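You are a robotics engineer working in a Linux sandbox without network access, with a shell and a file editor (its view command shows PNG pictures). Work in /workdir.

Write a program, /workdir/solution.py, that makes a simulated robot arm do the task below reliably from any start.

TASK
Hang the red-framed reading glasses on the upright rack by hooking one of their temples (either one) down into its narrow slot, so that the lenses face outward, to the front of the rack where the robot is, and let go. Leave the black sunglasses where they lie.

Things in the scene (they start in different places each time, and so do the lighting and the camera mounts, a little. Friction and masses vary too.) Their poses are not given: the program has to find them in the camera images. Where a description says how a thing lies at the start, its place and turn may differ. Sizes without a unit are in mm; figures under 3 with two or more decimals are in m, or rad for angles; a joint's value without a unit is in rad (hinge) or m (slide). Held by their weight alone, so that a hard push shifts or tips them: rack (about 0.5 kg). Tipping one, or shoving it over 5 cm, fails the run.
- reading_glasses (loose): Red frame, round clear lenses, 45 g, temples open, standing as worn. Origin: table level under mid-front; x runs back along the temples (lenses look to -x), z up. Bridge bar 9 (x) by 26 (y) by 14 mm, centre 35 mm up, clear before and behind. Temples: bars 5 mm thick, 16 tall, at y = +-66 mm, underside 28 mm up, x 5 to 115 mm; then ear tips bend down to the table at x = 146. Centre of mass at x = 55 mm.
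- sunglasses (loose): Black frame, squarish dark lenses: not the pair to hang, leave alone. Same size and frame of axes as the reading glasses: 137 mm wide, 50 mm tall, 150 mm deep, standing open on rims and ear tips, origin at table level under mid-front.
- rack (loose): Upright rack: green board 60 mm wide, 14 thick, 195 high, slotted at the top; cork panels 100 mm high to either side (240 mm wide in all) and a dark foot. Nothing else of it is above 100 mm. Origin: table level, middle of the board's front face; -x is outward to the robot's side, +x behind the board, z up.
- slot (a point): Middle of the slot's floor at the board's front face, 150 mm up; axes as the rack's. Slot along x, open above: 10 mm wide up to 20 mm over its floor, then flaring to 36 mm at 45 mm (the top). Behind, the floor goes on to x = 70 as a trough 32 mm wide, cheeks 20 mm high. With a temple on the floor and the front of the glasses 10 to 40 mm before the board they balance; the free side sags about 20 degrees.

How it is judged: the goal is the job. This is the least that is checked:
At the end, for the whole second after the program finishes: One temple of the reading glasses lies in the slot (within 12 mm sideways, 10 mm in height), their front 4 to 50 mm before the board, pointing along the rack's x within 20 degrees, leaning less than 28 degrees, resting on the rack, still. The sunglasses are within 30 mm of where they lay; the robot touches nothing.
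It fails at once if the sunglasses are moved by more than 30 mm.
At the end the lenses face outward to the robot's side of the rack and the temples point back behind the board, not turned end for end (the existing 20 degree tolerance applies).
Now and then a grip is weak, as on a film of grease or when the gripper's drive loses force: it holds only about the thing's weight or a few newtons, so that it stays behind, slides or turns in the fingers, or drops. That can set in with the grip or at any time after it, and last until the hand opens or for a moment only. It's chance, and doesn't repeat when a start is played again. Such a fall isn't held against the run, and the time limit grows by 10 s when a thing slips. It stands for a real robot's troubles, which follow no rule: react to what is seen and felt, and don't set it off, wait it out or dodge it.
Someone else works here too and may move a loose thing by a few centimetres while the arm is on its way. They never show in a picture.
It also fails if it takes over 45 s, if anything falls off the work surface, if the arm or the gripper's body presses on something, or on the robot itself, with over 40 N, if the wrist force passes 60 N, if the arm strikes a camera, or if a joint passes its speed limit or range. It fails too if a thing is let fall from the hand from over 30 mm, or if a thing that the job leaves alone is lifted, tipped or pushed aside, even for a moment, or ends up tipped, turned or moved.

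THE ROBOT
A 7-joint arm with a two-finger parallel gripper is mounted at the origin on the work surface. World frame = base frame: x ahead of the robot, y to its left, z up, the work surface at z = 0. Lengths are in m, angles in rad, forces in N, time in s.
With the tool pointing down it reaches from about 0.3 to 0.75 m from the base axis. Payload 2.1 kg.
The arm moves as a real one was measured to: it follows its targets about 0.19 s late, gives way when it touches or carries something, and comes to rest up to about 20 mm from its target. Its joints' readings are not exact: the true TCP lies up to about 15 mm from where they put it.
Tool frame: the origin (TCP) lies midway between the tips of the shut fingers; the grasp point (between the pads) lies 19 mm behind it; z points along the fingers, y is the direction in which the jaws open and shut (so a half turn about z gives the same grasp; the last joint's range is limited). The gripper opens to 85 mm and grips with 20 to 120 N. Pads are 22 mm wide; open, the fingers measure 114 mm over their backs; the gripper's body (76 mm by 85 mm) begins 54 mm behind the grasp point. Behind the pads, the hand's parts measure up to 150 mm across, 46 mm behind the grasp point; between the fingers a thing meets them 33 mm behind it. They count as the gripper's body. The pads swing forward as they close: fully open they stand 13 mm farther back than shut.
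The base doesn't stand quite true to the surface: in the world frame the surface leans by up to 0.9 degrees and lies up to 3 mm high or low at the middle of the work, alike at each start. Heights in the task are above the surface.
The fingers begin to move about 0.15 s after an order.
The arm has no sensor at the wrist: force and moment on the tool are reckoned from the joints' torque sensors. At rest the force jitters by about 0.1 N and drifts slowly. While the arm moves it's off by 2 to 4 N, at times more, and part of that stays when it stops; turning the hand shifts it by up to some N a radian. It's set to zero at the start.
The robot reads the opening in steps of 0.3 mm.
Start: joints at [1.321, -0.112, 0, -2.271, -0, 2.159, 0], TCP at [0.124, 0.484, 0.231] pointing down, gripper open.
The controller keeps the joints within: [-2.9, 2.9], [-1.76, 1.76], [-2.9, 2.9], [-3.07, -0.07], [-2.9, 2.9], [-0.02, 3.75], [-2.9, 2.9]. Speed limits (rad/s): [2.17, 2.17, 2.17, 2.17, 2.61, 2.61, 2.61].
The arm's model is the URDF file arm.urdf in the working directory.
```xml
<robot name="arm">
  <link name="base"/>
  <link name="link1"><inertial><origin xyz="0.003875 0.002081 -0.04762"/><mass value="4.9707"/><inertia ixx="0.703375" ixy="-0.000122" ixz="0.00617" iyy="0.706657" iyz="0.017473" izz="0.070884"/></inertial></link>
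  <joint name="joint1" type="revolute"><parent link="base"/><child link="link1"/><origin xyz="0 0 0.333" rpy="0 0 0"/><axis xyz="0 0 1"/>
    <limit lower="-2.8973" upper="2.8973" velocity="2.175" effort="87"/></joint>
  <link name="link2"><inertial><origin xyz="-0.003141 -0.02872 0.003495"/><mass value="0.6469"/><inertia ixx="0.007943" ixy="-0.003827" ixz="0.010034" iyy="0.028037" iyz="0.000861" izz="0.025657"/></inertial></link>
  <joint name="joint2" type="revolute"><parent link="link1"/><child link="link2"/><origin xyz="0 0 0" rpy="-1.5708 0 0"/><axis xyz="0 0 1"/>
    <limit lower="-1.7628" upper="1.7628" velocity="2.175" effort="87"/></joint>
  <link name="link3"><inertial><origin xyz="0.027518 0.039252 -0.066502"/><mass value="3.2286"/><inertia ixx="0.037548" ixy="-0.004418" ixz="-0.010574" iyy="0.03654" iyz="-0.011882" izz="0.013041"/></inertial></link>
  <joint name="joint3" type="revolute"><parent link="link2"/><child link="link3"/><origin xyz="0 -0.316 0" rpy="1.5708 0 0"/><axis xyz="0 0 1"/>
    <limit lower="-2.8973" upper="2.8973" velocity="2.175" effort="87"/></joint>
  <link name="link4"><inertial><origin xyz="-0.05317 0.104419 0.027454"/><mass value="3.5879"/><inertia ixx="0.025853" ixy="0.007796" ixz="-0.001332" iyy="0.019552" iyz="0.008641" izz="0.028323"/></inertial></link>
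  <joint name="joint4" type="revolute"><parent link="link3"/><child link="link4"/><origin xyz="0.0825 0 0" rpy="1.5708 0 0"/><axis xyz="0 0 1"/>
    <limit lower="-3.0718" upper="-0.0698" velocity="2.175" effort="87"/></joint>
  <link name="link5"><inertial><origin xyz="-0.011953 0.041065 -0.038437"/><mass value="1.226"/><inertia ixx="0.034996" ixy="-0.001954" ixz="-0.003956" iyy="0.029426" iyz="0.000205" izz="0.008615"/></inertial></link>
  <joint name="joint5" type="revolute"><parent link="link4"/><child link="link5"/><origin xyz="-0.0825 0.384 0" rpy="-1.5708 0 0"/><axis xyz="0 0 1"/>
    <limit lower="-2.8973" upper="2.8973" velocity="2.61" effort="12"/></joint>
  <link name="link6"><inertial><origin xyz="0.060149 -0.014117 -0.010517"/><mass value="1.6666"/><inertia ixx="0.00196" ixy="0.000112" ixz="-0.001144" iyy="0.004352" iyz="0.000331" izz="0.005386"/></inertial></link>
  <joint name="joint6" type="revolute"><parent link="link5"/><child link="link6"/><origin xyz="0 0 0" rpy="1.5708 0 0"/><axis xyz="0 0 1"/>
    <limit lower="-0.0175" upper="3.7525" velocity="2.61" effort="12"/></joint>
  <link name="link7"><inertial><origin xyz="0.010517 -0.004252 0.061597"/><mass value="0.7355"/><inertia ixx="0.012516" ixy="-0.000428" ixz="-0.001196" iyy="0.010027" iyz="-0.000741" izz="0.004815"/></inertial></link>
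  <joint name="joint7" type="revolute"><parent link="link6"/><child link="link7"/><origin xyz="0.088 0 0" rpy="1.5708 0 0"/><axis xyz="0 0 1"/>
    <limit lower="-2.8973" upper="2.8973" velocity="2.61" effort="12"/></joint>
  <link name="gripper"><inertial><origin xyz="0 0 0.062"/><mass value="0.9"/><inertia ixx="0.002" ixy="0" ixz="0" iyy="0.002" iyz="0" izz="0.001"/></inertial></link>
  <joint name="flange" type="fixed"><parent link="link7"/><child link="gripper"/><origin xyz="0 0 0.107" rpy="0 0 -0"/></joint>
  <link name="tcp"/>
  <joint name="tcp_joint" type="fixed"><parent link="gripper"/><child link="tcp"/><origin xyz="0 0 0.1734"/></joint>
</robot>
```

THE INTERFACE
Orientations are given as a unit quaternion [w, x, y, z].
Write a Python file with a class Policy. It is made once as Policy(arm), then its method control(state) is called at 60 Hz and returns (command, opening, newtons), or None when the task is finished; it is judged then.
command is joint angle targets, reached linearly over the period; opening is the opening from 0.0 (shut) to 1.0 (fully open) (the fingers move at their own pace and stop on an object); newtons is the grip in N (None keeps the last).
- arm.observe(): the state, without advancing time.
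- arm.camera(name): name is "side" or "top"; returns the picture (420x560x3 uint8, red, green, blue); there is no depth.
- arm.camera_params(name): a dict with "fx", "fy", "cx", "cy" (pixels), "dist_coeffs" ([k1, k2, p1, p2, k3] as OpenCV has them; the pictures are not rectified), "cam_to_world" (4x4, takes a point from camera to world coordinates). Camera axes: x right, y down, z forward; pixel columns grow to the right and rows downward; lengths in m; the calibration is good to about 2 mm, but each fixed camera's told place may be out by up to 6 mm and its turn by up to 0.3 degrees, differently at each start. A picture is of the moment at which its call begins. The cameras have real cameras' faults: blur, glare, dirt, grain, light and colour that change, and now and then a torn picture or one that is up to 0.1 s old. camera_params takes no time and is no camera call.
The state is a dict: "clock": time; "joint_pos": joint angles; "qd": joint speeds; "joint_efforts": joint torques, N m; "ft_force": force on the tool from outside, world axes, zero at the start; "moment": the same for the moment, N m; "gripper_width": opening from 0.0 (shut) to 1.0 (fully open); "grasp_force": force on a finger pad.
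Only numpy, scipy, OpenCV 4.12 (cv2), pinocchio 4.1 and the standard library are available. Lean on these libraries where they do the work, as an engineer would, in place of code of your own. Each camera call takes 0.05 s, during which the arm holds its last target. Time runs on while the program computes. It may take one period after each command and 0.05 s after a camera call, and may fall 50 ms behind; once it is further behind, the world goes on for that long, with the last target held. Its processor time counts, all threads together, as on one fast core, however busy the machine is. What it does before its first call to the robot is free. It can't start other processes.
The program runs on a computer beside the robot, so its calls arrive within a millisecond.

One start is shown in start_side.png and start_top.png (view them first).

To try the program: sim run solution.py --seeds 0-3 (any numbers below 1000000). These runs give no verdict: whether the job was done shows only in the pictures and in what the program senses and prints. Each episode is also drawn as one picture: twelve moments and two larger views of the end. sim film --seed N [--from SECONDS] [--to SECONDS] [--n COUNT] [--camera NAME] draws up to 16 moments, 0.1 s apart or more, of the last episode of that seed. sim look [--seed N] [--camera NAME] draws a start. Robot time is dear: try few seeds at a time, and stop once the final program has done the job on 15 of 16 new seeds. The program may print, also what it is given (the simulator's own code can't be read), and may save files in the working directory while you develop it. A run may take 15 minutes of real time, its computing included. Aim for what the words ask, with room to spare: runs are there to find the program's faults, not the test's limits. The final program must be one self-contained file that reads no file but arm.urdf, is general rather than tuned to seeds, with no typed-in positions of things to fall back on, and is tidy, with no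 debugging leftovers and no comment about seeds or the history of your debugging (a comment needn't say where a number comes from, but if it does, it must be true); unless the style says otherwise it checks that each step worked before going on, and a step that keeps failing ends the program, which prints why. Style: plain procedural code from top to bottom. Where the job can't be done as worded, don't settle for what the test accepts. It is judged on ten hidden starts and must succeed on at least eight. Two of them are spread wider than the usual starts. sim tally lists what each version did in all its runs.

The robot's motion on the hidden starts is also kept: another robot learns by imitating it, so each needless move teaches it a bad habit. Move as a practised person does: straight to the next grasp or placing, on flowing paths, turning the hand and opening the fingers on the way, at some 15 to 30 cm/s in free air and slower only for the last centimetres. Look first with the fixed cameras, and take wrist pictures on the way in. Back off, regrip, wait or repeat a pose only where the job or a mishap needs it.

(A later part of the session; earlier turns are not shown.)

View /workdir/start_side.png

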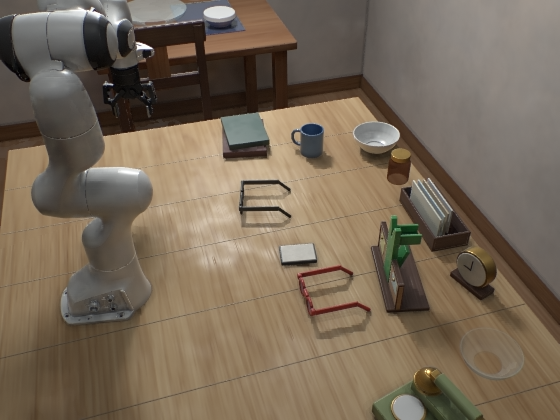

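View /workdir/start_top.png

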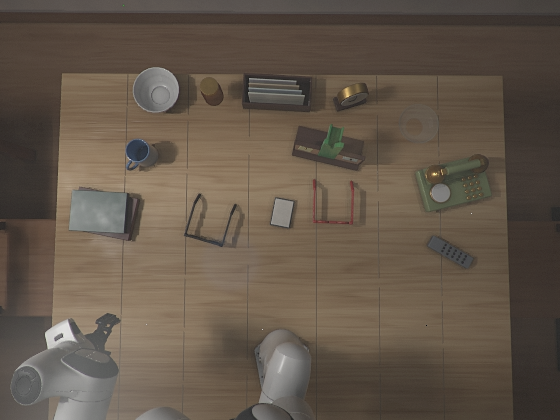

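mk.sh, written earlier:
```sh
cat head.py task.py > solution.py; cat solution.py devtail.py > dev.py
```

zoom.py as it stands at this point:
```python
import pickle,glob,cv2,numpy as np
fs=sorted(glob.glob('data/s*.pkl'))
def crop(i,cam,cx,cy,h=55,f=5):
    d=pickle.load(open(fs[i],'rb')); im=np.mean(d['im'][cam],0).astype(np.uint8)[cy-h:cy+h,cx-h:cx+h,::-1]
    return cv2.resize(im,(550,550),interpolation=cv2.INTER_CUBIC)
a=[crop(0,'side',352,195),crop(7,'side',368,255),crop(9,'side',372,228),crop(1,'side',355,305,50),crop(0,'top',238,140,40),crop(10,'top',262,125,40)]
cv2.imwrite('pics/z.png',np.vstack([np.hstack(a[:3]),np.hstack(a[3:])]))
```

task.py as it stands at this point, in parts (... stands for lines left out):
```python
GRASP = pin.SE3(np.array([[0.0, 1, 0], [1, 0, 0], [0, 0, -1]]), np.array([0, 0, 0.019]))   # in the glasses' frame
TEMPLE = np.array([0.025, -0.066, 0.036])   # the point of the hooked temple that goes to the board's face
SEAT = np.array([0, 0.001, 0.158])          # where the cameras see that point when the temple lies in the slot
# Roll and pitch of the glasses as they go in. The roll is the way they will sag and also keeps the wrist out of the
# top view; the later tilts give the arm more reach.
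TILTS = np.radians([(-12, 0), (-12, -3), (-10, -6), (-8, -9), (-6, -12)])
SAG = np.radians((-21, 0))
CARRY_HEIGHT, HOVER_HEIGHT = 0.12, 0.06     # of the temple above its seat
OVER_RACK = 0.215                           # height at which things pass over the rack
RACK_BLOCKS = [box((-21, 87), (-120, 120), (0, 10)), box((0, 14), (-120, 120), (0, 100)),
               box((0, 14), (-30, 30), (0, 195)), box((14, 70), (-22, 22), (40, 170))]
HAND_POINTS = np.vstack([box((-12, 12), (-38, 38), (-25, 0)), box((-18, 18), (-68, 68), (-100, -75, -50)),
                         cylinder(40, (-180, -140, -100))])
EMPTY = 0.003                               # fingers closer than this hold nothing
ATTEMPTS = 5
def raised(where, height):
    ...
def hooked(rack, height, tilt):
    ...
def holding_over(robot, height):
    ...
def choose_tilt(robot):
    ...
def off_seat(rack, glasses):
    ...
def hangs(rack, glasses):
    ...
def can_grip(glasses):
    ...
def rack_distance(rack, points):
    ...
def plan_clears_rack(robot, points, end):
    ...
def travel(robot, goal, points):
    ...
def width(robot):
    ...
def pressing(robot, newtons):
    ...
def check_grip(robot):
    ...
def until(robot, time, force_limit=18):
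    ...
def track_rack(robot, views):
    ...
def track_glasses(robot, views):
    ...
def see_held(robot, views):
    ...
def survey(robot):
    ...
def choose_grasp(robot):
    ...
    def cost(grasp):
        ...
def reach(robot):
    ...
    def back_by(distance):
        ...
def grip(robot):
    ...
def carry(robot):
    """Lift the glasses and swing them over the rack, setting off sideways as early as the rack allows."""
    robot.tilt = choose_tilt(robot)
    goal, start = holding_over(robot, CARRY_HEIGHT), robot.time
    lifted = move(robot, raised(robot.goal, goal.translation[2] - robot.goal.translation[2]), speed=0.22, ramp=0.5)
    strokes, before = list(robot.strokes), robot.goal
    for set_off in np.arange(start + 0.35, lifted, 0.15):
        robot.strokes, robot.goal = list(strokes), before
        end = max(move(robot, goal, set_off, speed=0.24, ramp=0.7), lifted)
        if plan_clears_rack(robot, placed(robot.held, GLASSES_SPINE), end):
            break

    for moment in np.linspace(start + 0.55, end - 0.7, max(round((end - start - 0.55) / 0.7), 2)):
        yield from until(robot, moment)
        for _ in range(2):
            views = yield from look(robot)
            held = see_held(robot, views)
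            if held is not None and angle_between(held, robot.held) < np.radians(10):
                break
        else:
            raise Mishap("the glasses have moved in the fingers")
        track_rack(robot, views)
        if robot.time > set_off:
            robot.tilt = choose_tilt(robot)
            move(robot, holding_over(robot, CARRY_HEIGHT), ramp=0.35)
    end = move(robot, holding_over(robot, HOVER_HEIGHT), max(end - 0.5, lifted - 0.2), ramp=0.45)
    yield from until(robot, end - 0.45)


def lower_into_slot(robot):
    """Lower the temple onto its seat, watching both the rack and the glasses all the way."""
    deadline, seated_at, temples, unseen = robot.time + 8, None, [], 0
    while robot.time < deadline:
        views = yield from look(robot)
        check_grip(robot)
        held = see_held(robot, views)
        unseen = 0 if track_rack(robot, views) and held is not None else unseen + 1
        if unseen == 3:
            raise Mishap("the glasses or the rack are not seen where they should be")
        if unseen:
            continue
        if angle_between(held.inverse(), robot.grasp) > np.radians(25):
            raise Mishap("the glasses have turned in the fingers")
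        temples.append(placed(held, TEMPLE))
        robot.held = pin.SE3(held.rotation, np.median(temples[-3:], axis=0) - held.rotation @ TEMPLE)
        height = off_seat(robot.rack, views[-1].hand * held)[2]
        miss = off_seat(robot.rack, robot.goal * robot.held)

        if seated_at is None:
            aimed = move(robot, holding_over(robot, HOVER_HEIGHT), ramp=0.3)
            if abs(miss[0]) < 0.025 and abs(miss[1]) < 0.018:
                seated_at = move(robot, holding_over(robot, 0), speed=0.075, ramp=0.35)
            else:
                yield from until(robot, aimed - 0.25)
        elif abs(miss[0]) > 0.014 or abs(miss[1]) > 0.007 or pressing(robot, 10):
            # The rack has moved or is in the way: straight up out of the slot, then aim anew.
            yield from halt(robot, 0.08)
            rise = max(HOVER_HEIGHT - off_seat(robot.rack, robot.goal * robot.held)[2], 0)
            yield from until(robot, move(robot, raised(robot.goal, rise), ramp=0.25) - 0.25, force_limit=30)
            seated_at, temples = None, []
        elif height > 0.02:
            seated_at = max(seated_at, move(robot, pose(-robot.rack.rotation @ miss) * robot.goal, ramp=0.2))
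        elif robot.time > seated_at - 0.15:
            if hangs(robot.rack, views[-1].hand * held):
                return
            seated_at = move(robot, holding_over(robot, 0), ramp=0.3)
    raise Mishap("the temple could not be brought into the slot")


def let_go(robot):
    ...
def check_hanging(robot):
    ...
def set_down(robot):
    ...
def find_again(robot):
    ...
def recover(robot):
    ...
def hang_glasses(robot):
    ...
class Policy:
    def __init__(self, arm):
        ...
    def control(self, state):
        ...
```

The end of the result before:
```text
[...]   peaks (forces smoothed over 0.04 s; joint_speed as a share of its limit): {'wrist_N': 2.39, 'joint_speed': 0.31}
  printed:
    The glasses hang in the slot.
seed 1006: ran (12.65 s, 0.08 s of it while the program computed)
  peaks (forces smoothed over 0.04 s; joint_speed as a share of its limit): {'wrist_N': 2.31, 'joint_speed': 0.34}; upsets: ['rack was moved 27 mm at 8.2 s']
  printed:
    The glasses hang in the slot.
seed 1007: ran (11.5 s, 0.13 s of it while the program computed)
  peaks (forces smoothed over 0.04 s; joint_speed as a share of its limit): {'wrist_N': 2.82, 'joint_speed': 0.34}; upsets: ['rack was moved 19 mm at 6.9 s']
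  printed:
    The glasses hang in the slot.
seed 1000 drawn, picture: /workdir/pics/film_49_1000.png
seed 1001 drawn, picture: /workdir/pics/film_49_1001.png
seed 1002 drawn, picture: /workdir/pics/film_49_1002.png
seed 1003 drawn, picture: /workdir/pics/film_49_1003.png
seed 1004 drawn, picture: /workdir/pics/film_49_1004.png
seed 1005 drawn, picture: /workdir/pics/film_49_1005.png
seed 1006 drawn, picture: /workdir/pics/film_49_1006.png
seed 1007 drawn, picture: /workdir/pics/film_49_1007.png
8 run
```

```bash
cd /workdir; cat > ends.py <<'E'
import cv2,sys,numpy as np
cells=[]
for f in sys.argv[1:]:
    im=cv2.imread(f)[675:];row=[]
    for part,h,roi in((im[:,:600],42,(200,60,400,230)),(im[:,600:],55,(290,110,470,300))):
        p=part.astype(np.float32);g=cv2.blur(p[...,1]-.6*p[...,2]-.4*p[...,0],(9,9))[roi[1]:roi[3],roi[0]:roi[2]];y,x=np.unravel_index(g.argmax(),g.shape);x+=roi[0];y+=roi[1]
        row.append(cv2.resize(part[y-h:y+h,x-h:x+h],(400,400),interpolation=cv2.INTER_CUBIC))
    c=np.hstack(row);cv2.putText(c,f[-8:-4],(5,22),0,.8,(0,255,255),2);cells.append(c)
cv2.imwrite('pics/z.png',np.vstack([np.hstack(cells[i:i+2]) for i in range(0,len(cells),2)]))
E
python3 ends.py pics/film_49_*.png; sim film --seed 1004 --from 8.3 --to 10.5 --n 12 --camera top
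```

View /workdir/pics/z.png

View /workdir/pics/film_49_1004.png

```text
picture: /workdir/pics/part_2_1004.png
```

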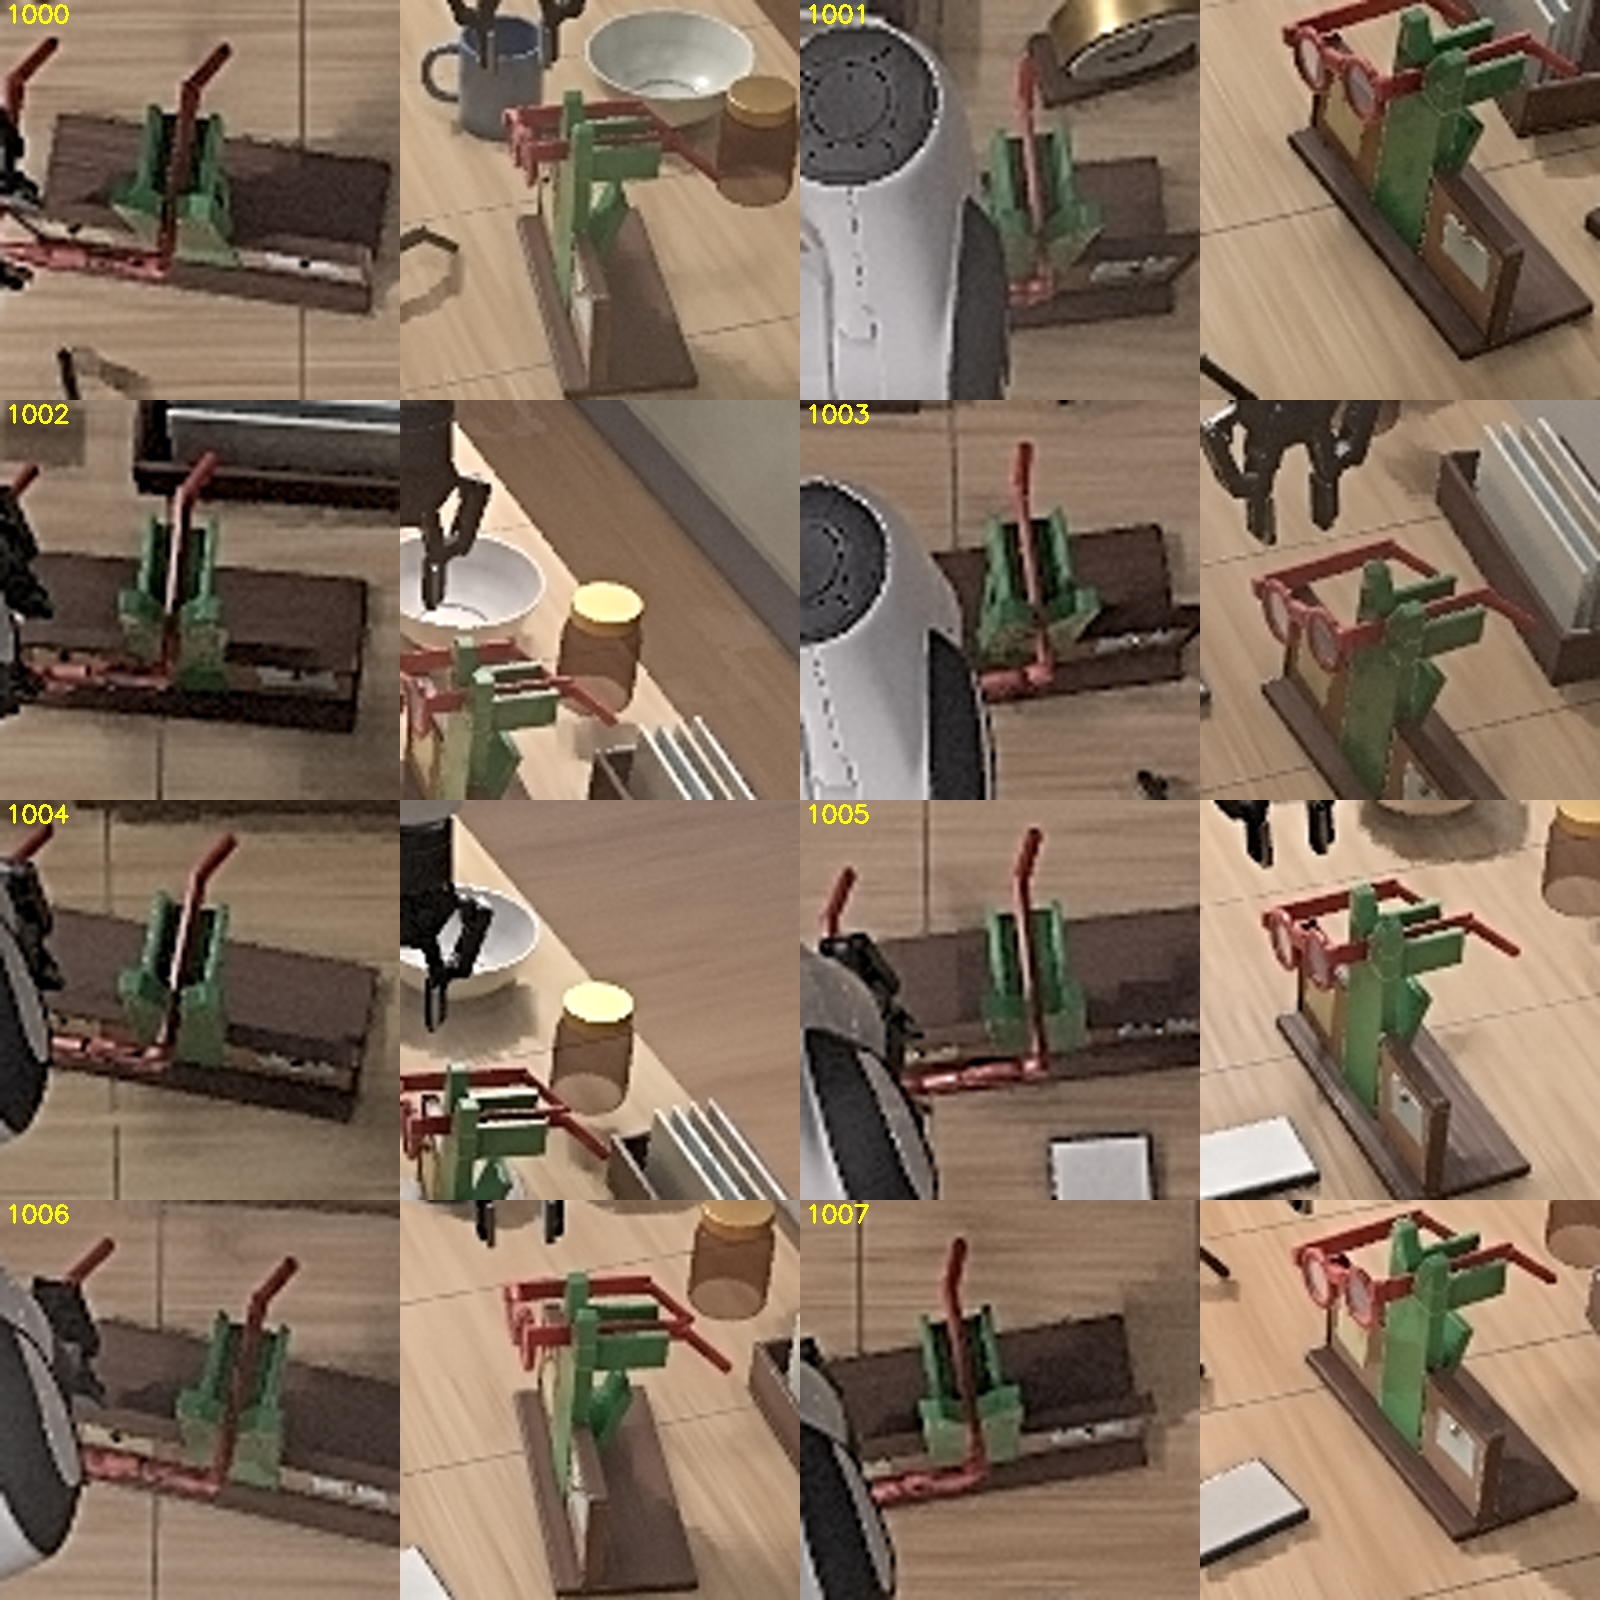

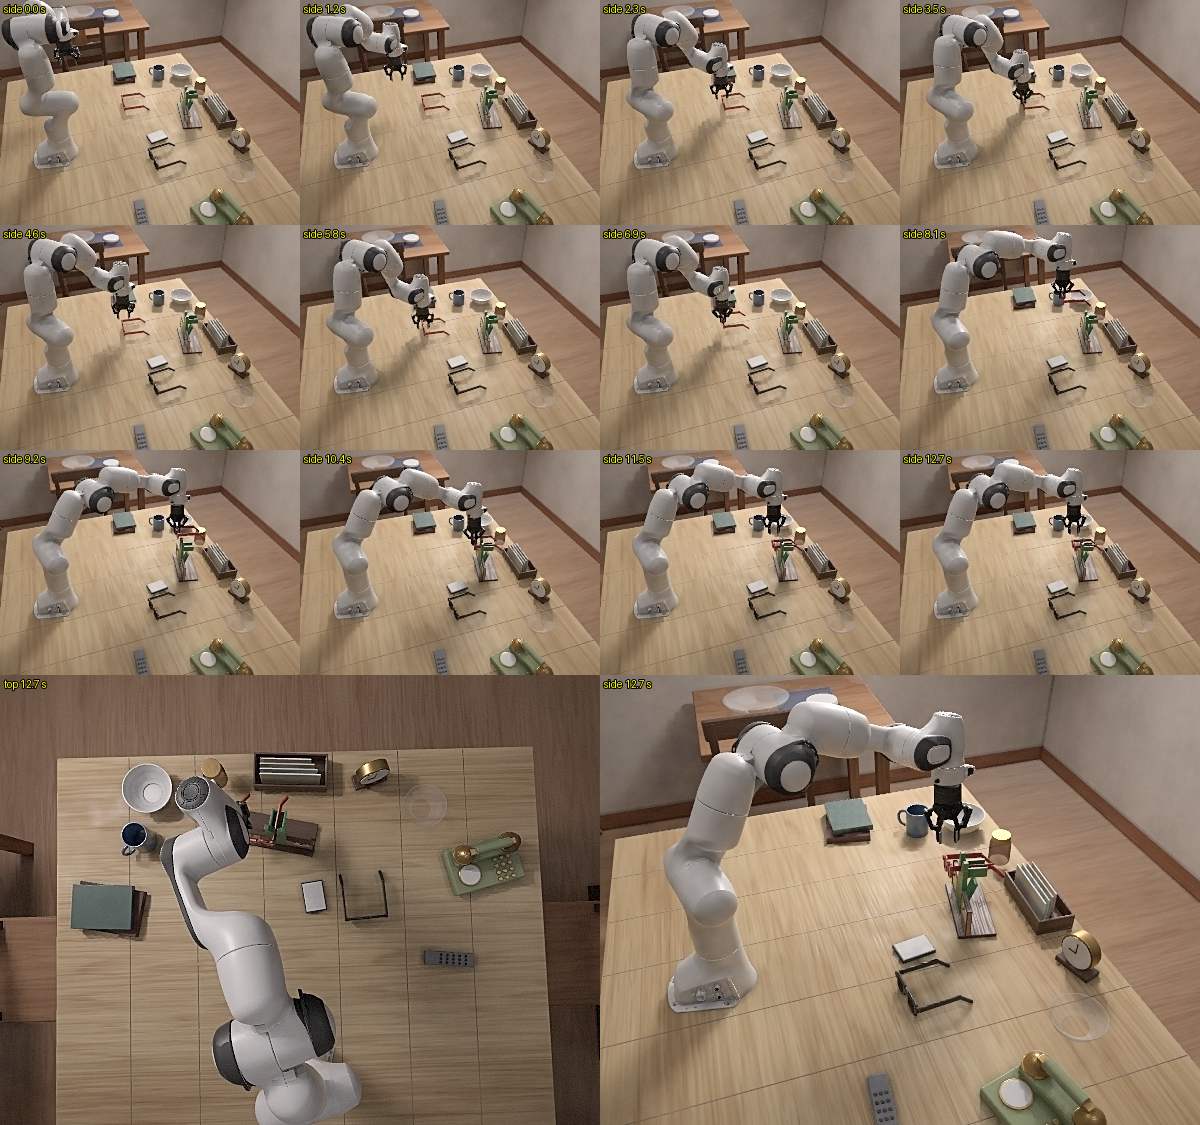

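```bash
cd /workdir; sim run solution.py --seeds 1008-1015 | cut -c1-200 | grep -v drawn; python3 ends.py $(ls pics/film_*_100[89].png pics/film_*_101?.png); sim tally | tail -4
```

View /workdir/pics/z.png

View /workdir/pics/part_2_1004.png

```text
seed 1008: ran (11.78 s, 0.33 s of it while the program computed)
  peaks (forces smoothed over 0.04 s; joint_speed as a share of its limit): {'wrist_N': 2.65, 'joint_speed': 0.36}; upsets: ['rack was moved 19 mm at 2.7 s']
  printed:
    The glasses hang in the slot.
seed 1009: ran (10.87 s, 0.38 s of it while the program computed)
  peaks (forces smoothed over 0.04 s; joint_speed as a share of its limit): {'wrist_N': 11.06, 'joint_speed': 0.28}; upsets: ['rack was moved 32 mm at 5.7 s']
  printed:
    The glasses hang in the slot.
seed 1010: ran (11.67 s, 0.52 s of it while the program computed)
  peaks (forces smoothed over 0.04 s; joint_speed as a share of its limit): {'wrist_N': 2.61, 'joint_speed': 0.41}
  printed:
    The glasses hang in the slot.
seed 1011: ran (10.97 s, 0.43 s of it while the program computed)
  peaks (forces smoothed over 0.04 s; joint_speed as a share of its limit): {'wrist_N': 2.5, 'joint_speed': 0.34}; upsets: ['rack was moved 32 mm at 2.9 s']
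  printed:
    The glasses hang in the slot.
seed 1012: ran (9.16 s, 0.16 s of it while the program computed)
  peaks (forces smoothed over 0.04 s; joint_speed as a share of its limit): {'wrist_N': 2.57, 'joint_speed': 0.39}
  printed:
    The glasses hang in the slot.
seed 1013: ran (9.25 s, 0.2 s of it while the program computed)
  peaks (forces smoothed over 0.04 s; joint_speed as a share of its limit): {'wrist_N': 2.22, 'joint_speed': 0.29}; upsets: ['rack was moved 30 mm at 5.8 s']
  printed:
    The glasses hang in the slot.
seed 1014: ran (12.08 s, 0.25 s of it while the program computed)
  peaks (forces smoothed over 0.04 s; joint_speed as a share of its limit): {'wrist_N': 1.94, 'joint_speed': 0.37}
  printed:
    The glasses hang in the slot.
seed 1015: ran (11.32 s, 0.28 s of it while the program computed)
  peaks (forces smoothed over 0.04 s; joint_speed as a share of its limit): {'wrist_N': 2.1, 'joint_speed': 0.34}; upsets: ['rack was moved 29 mm at 7.7 s']
  printed:
    The glasses hang in the slot.
8 run
version 10, drop.py: 1 runs, on seeds 23; peak wrist force 3 N, highest fall 147 mm, largest shift of a thing to be left alone 0 mm
version 11, drop.py: 1 runs, on seeds 24; peak wrist force 2 N, highest fall 44 mm, largest shift of a thing to be left alone 0 mm
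version 12, drop.py: 1 runs, on seeds 25; peak wrist force 3 N, highest fall 2 mm, largest shift of a thing to be left alone 0 mm
version 13, solution.py as it stands: 16 runs, on seeds 1000-1015; peak wrist force 11 N, highest fall 2 mm, largest shift of a thing to be left alone 0 mm
```

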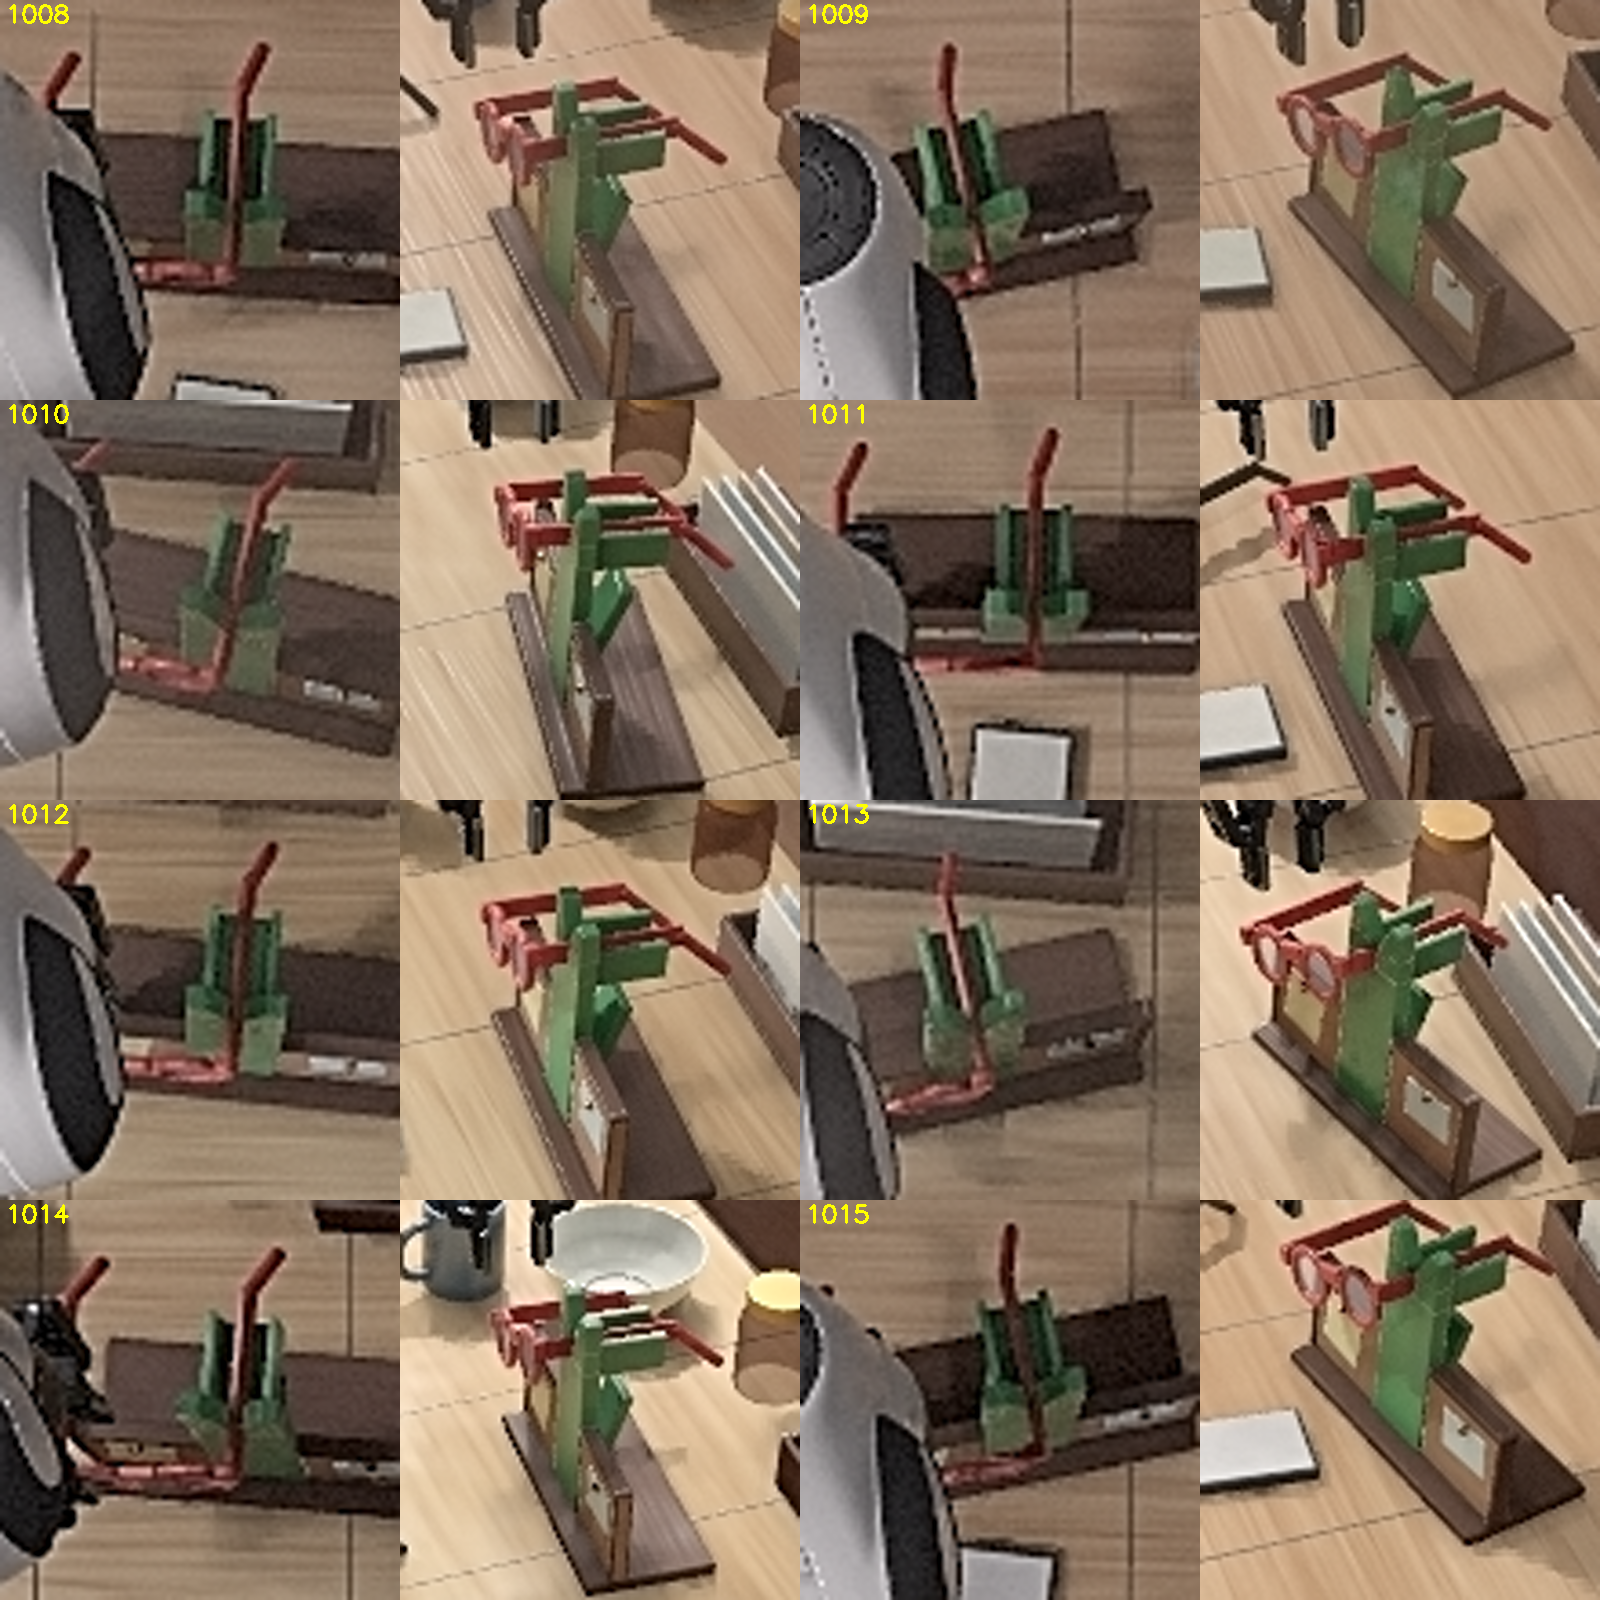

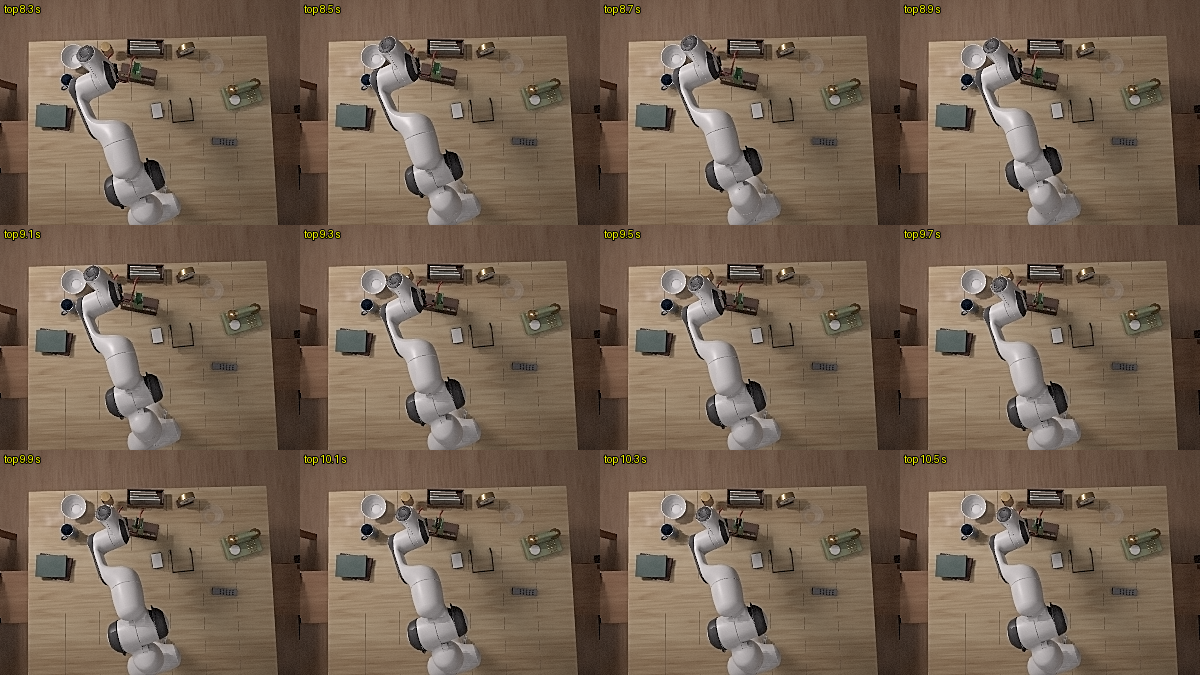

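```bash
cd /workdir; p=$(sim film --seed 1009 --from 5.5 --to 7.0 --n 16 --camera side | awk '{print $2}'); python3 - $p <<'E'
import cv2,sys,numpy as np
im=cv2.imread(sys.argv[1]);print(im.shape)
c=[cv2.resize(im[r*225+70:r*225+170,k*300+145:k*300+245],(400,400),interpolation=cv2.INTER_CUBIC) for r in range(4) for k in range(4)]
for i,x in enumerate(c): cv2.putText(x,'%.1f'%(5.5+i*.1),(5,22),0,.8,(0,255,255),2)
cv2.imwrite('pics/z.png',np.vstack([np.hstack(c[i:i+4]) for i in range(0,16,4)]))
E
```

View /workdir/pics/z.png

```text
(900, 1200, 3)
```

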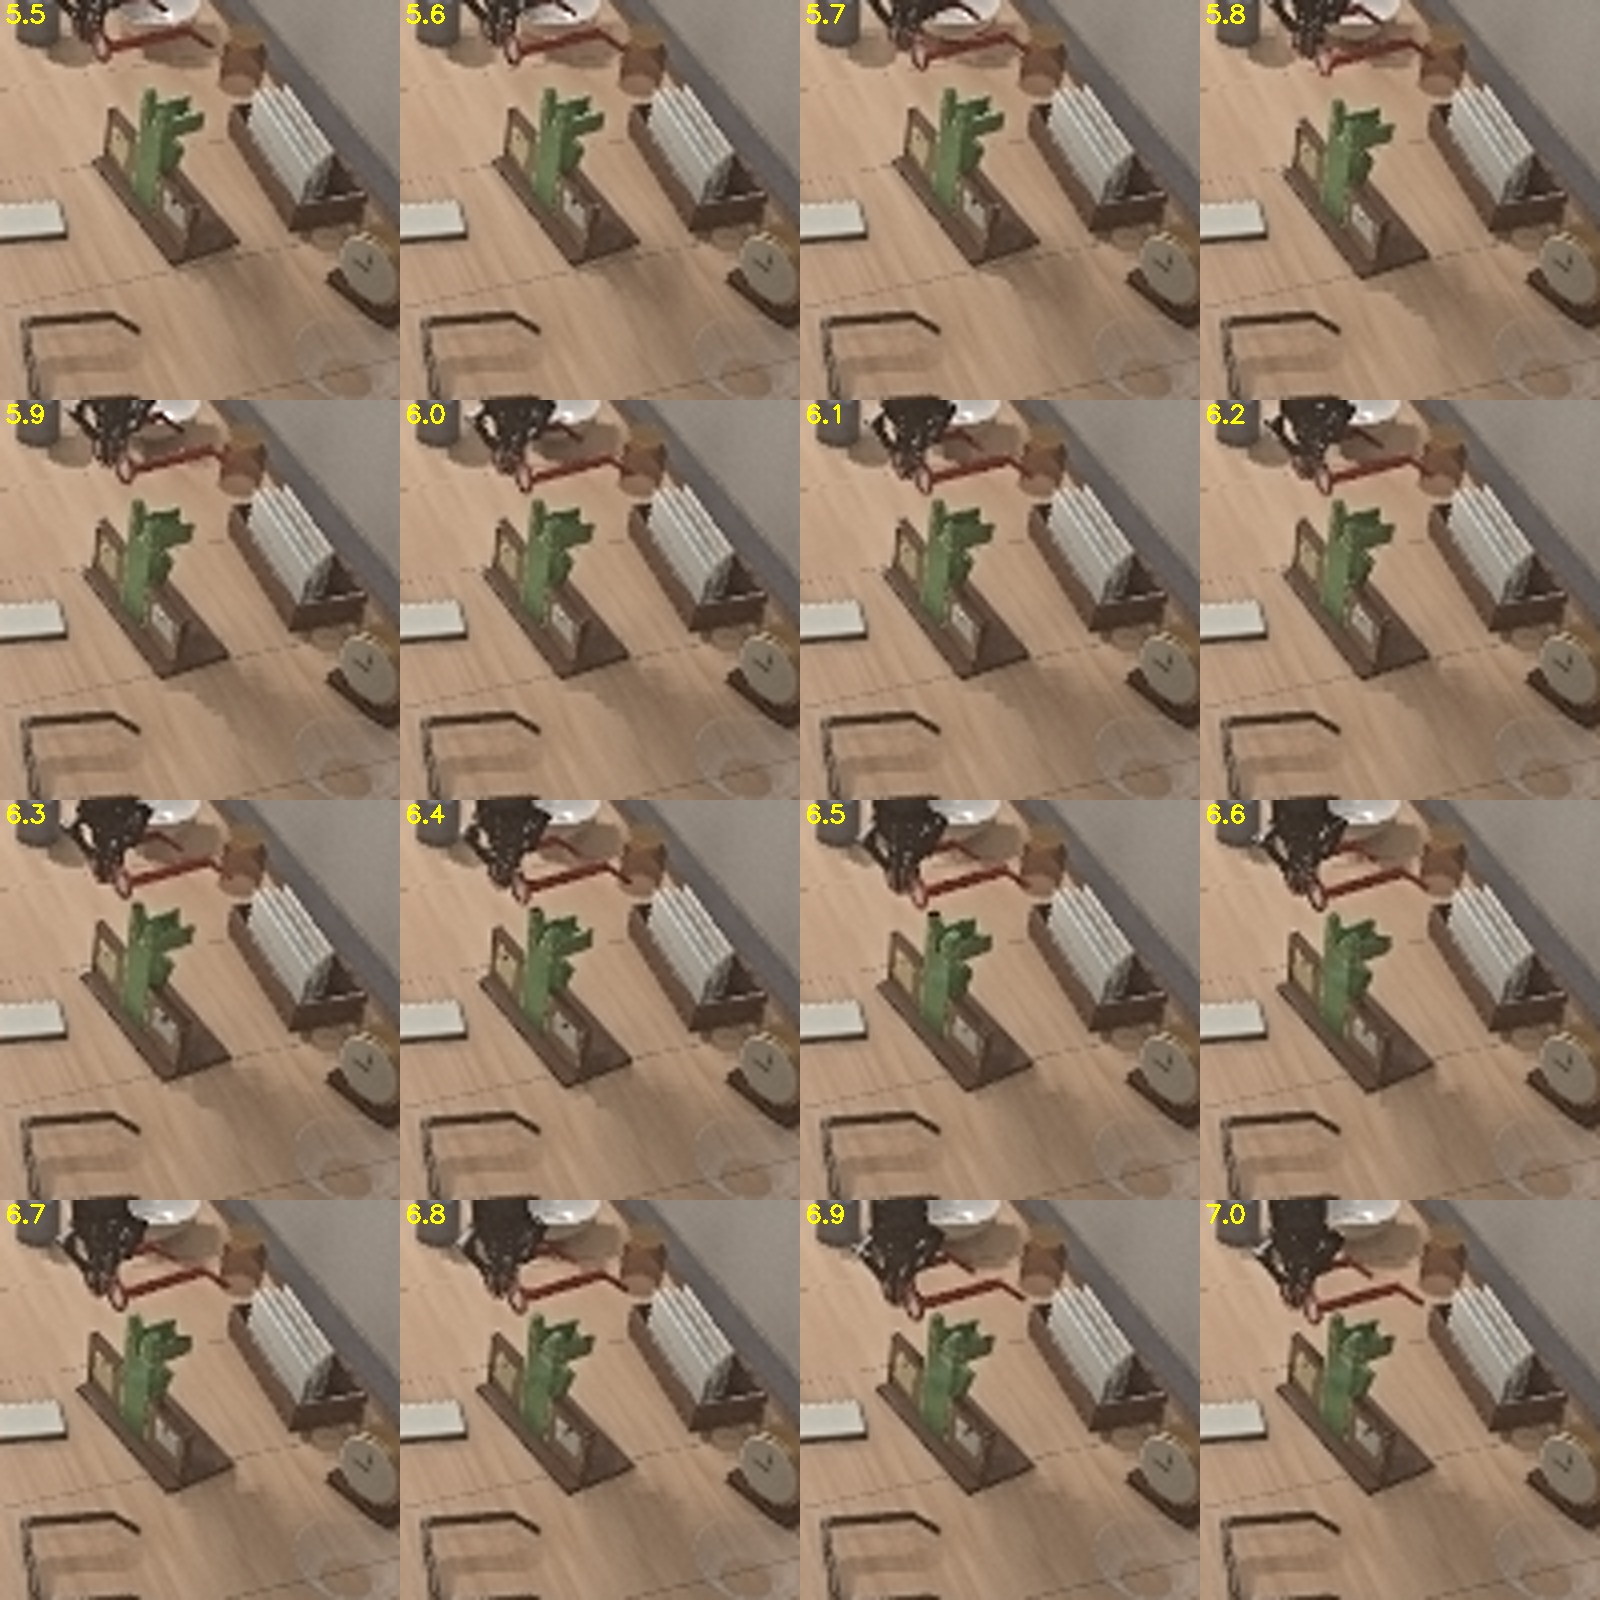

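```bash
cd /workdir; python3 - <<'E'
def rep(s,a,b):
    assert a in s,a
    return s.replace(a,b)
s=open('task.py').read()
s=rep(s,"CARRY_HEIGHT, HOVER_HEIGHT = 0.12, 0.06     # of the temple above its seat","CARRY_HEIGHT = 0.12                         # of the temple above its seat\nHOVER_HEIGHT = 0.09                         # the same while aiming: the rims still clear the top of the board")
s=rep(s,"abs(miss[0]) < 0.025 and abs(miss[1]) < 0.018","np.all(np.abs(miss[:2]) < 0.018)")
s=rep(s,"speed=0.075, ramp=0.35","speed=0.085, ramp=0.35")
s=rep(s,"""raised(robot.goal, rise), ramp=0.25) - 0.25, force_limit=30)""","""raised(robot.goal, rise), ramp=0.3) - 0.2, force_limit=30)""")
s=rep(s,"""max(end - 0.5, lifted - 0.2), ramp=0.45)
    yield from until(robot, end - 0.45)""","""max(end - 0.55, lifted - 0.2), ramp=0.4)
    yield from until(robot, end - 0.5)""")
open('task.py','w').write(s)
E
sh mk.sh; OMP_NUM_THREADS=1 python3 kin.py 2>&1 | sed -n '1,4p'; sim run dev.py --seeds 1009 | cut -c1-170;  sim run dev.py --seeds 1004 | cut -c1-170
```

```text
seed t v j speed err clr handclr lim g rack ok
[ 0.    7.17  0.24  1.    0.27  0.   15.25 37.2   0.    0.3  -0.45 -1.    0.52 -0.25 -0.45  1.  ]
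[119.5    8.59   0.41   4.     0.33   0.01  42.39 225.94   0.23   0.39   0.04   0.01   0.67   0.01  -0.03   1.  ]
[239.    11.58   0.66   7.     0.33  31.19  56.54 565.95   0.74   0.55   0.44   1.     0.75   0.25   0.45   1.  ]
seed 1009: ran (9.6 s, 0.08 s of it while the program computed)
  peaks (forces smoothed over 0.04 s; joint_speed as a share of its limit): {'wrist_N': 2.78, 'joint_speed': 0.28}; upsets: ['rack was moved 32 mm at 5.4 s']
  printed:
     0.07 R search_rac 0.95 659.8   8.4  -1.4  -0.2  -0.2   7.4 
     0.07 G <genexpr>  0.96  -0.1  -0.2   0.3  -0.1   0.2   0.0 
     1.33 G track_glas 0.97  -0.0   0.1   0.0  -0.0   0.0  -0.0 
     2.28 G track_glas 0.96   0.1   0.2   0.1  -0.0   0.0  -0.1 
     2.28 H reach      0.80  -6.0   1.4  -0.1   0.1   0.2  -0.0 
     4.10 G see_held   0.89  -2.1   1.6   2.0   0.7   1.0  -0.7 seat [-172.2  203.7  -48. ] rpy [  0.   2. -18.]
     5.00 G see_held   0.84  -1.4   8.7  -1.1   1.3   1.0  -0.1 seat [-49.9  67.8 113.9] rpy [-7.  1. -5.]
     5.45 G see_held   0.85  -1.0   9.1  -1.6   1.4   1.0   0.2 seat [ -1.6  11.9 106.6] rpy [-10.   1.   0.]
     5.45 R track_rack 0.61 -27.0 -18.1  -0.8  -0.0   0.0  -1.0 
     5.88 G see_held   0.84   0.3   0.7  -0.6   0.1   0.1  -0.4 seat [ 9.   7.2 87.2] rpy [-11.   0.  -0.]
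     5.88 R track_rack 0.94   2.9  -1.6   0.1  -0.0  -0.0   1.0 
     6.02 G see_held   0.86   0.1  -0.0   0.1   0.0  -0.1   0.1 seat [-3.3  1.6 88.9] rpy [-12.   0.  -1.]
     6.15 G see_held   0.84   0.1  -0.0  -0.0  -0.1   0.0  -0.1 seat [-4.8  1.3 86.7] rpy [-12.   0.  -1.]
     6.28 G see_held   0.83   0.2   0.1  -0.2   0.1  -0.0  -0.1 seat [-1.2  2.3 77.3] rpy [-12.   0.  -1.]
     6.42 G see_held   0.86  -0.1   0.1  -0.2   0.2   0.1  -0.1 seat [ 0.8  1.6 63. ] rpy [-12.   0.  -0.]
     6.55 G see_held   0.88  -0.2  -0.5  -0.2  -0.0  -0.1   0.1 seat [-0.2  0.4 50.3] rpy [-12.   0.   0.]
     6.68 G see_held   0.83  -0.3  -0.7  -0.1  -0.2  -0.3  -0.1 seat [-1.1 -0.5 41.3] rpy [-12.  -0.  -0.]
     6.82 G see_held   0.83  -0.3  -0.2   0.1  -0.1   0.1  -0.1 seat [-0.6  0.2 32. ] rpy [-12.  -0.  -0.]
     6.95 G see_held   0.82  -0.4  -0.5   0.0  -0.2  -0.1   0.1 seat [-1.4  1.  20.3] rpy [-12.  -0.  -0.]
     7.08 G see_held   0.78  -0.1  -0.5   0.3  -0.2   0.0  -0.0 seat [-1.1  0.   8. ] rpy [-12.   0.  -0.]
     7.22 G see_held   0.76  -0.0  -0.6   0.4  -0.6  -0.6  -0.1 seat [-0.5 -0.   1.2] rpy [-13.  -1.  -0.]
     8.23 G check_hang 0.85  -0.1  -1.3   0.1  -1.0   0.8   0.2 seat [ 0.8 -0.3  0.4] rpy [-22.   1.   0.]
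    The glasses hang in the slot.
    log 4343_396 end 8.2
seed 1009 drawn, picture: /workdir/pics/film_58_1009.png
1 run
seed 1004: ran (10.57 s, 0.12 s of it while the program computed)
  peaks (forces smoothed over 0.04 s; joint_speed as a share of its limit): {'wrist_N': 6.61, 'joint_speed': 0.51}; upsets: ['rack was moved 32 mm at 5.6 s']
  printed:
     0.07 R search_rac 0.78 699.8  74.8  -0.9  -0.7   0.0 -12.9 
     0.07 G <genexpr>  0.99  -0.1  -0.1   0.2  -0.2   0.1  -0.0 
     1.17 G track_glas 0.99   0.1   0.1   0.0  -0.0   0.0  -0.1 
     2.12 G track_glas 0.95   0.2   0.2   0.0  -0.0   0.0  -0.2 
     2.12 H reach      0.76  -6.9  -3.1  -4.6   0.0   0.2  -0.0 
     3.92 G see_held   0.90  -0.6   1.2   1.0   0.0   1.4  -0.8 seat [-314.2   54.3  -45.8] rpy [-0.  2.  6.]
     4.50 G see_held   0.83  -1.5   5.4  -0.2   0.8   1.2  -0.6 seat [-211.8   39.8   82.4] rpy [-3.  2.  4.]
     5.08 G see_held   0.76  -2.1   7.4  -2.8   1.2   0.9   0.0 seat [-78.2  18.8 112.2] rpy [-8.  1.  2.]
     5.53 G see_held   0.70  -1.8   8.2  -3.5   1.4   1.1   0.3 seat [ -6.8   8.5 106.2] rpy [-11.   1.   0.]
     5.67 G see_held   0.71  -0.4   0.2  -0.5  -0.1  -0.3  -0.1 seat [-2.9  7.7 95.4] rpy [-11.   1.   0.]
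     5.67 R track_rack 0.48  -5.6 -13.9  -0.0   0.0  -0.0  -0.4 
     5.80 G see_held   0.70   0.3   0.4   0.1   0.2   0.2  -0.1 seat [-0.5  7.2 84.4] rpy [-11.   1.   0.]
     5.80 R track_rack 0.78 -30.5 -10.2  -0.1  -0.0  -0.0   0.0 
     6.42 G see_held   0.70  -0.6  -1.5   0.6  -0.4   0.3   0.1 seat [26.5 18.5 87.6] rpy [-12.   1.   0.]
     6.85 G see_held   0.76   0.4   1.4  -0.2   0.1   0.2  -0.3 seat [ 8.3  8.2 89.3] rpy [-12.   1.  -0.]
     6.98 G see_held   0.72   0.6  -0.8   0.0  -0.4  -0.4   0.1 seat [-1.   1.6 88.9] rpy [-12.  -0.  -0.]
     7.12 G see_held   0.77  -0.0  -0.2   0.4  -0.1  -0.3   0.1 seat [-3.9 -0.5 87.4] rpy [-12.  -0.   0.]
     7.25 G see_held   0.76   0.1  -0.4   0.7  -0.1   0.4   0.0 seat [-1.   0.6 80.1] rpy [-12.  -0.   0.]
     7.38 G see_held   0.75  -0.4   0.6   0.5   0.3   0.1  -0.1 seat [ 0.2  1.3 65.4] rpy [-12.  -0.   0.]
     7.52 G see_held   0.78   0.4   0.2  -0.3  -0.1  -0.2  -0.4 seat [-1.   1.5 51. ] rpy [-12.  -0.  -0.]
     7.65 G see_held   0.79   0.4   0.2  -1.3   0.2  -0.3   0.3 seat [-0.9  2.2 39.8] rpy [-12.  -0.   0.]
     7.78 G see_held   0.81  -0.4   0.1  -0.5   0.0   0.4  -0.0 seat [-0.7  1.1 31.5] rpy [-12.  -0.   0.]
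     7.92 G see_held   0.76   0.1   0.2   0.7  -0.1   0.2  -0.4 seat [-1.1  0.9 21.1] rpy [-12.  -0.  -0.]
     7.92 R track_rack 0.67  -0.1   0.2  -0.0  -0.0  -0.0   0.0 
     8.05 G see_held   0.78  -0.7  -0.3   0.7  -0.3  -0.4  -0.0 seat [-2.2  0.8  8.5] rpy [-12.  -0.  -0.]
     8.18 G see_held   0.73  -0.9  -1.1   0.4  -0.8  -0.2   0.2 seat [-1.6  0.5  1.5] rpy [-13.  -1.  -0.]
     9.20 G check_hang 0.79  -0.6   0.2   0.1  -0.7  -0.1  -0.7 seat [-1.5  0.5  0.8] rpy [-22.  -0.  -1.]
    The glasses hang in the slot.
    log 4266_131 end 9.2
seed 1004 drawn, picture: /workdir/pics/film_59_1004.png
1 run
```

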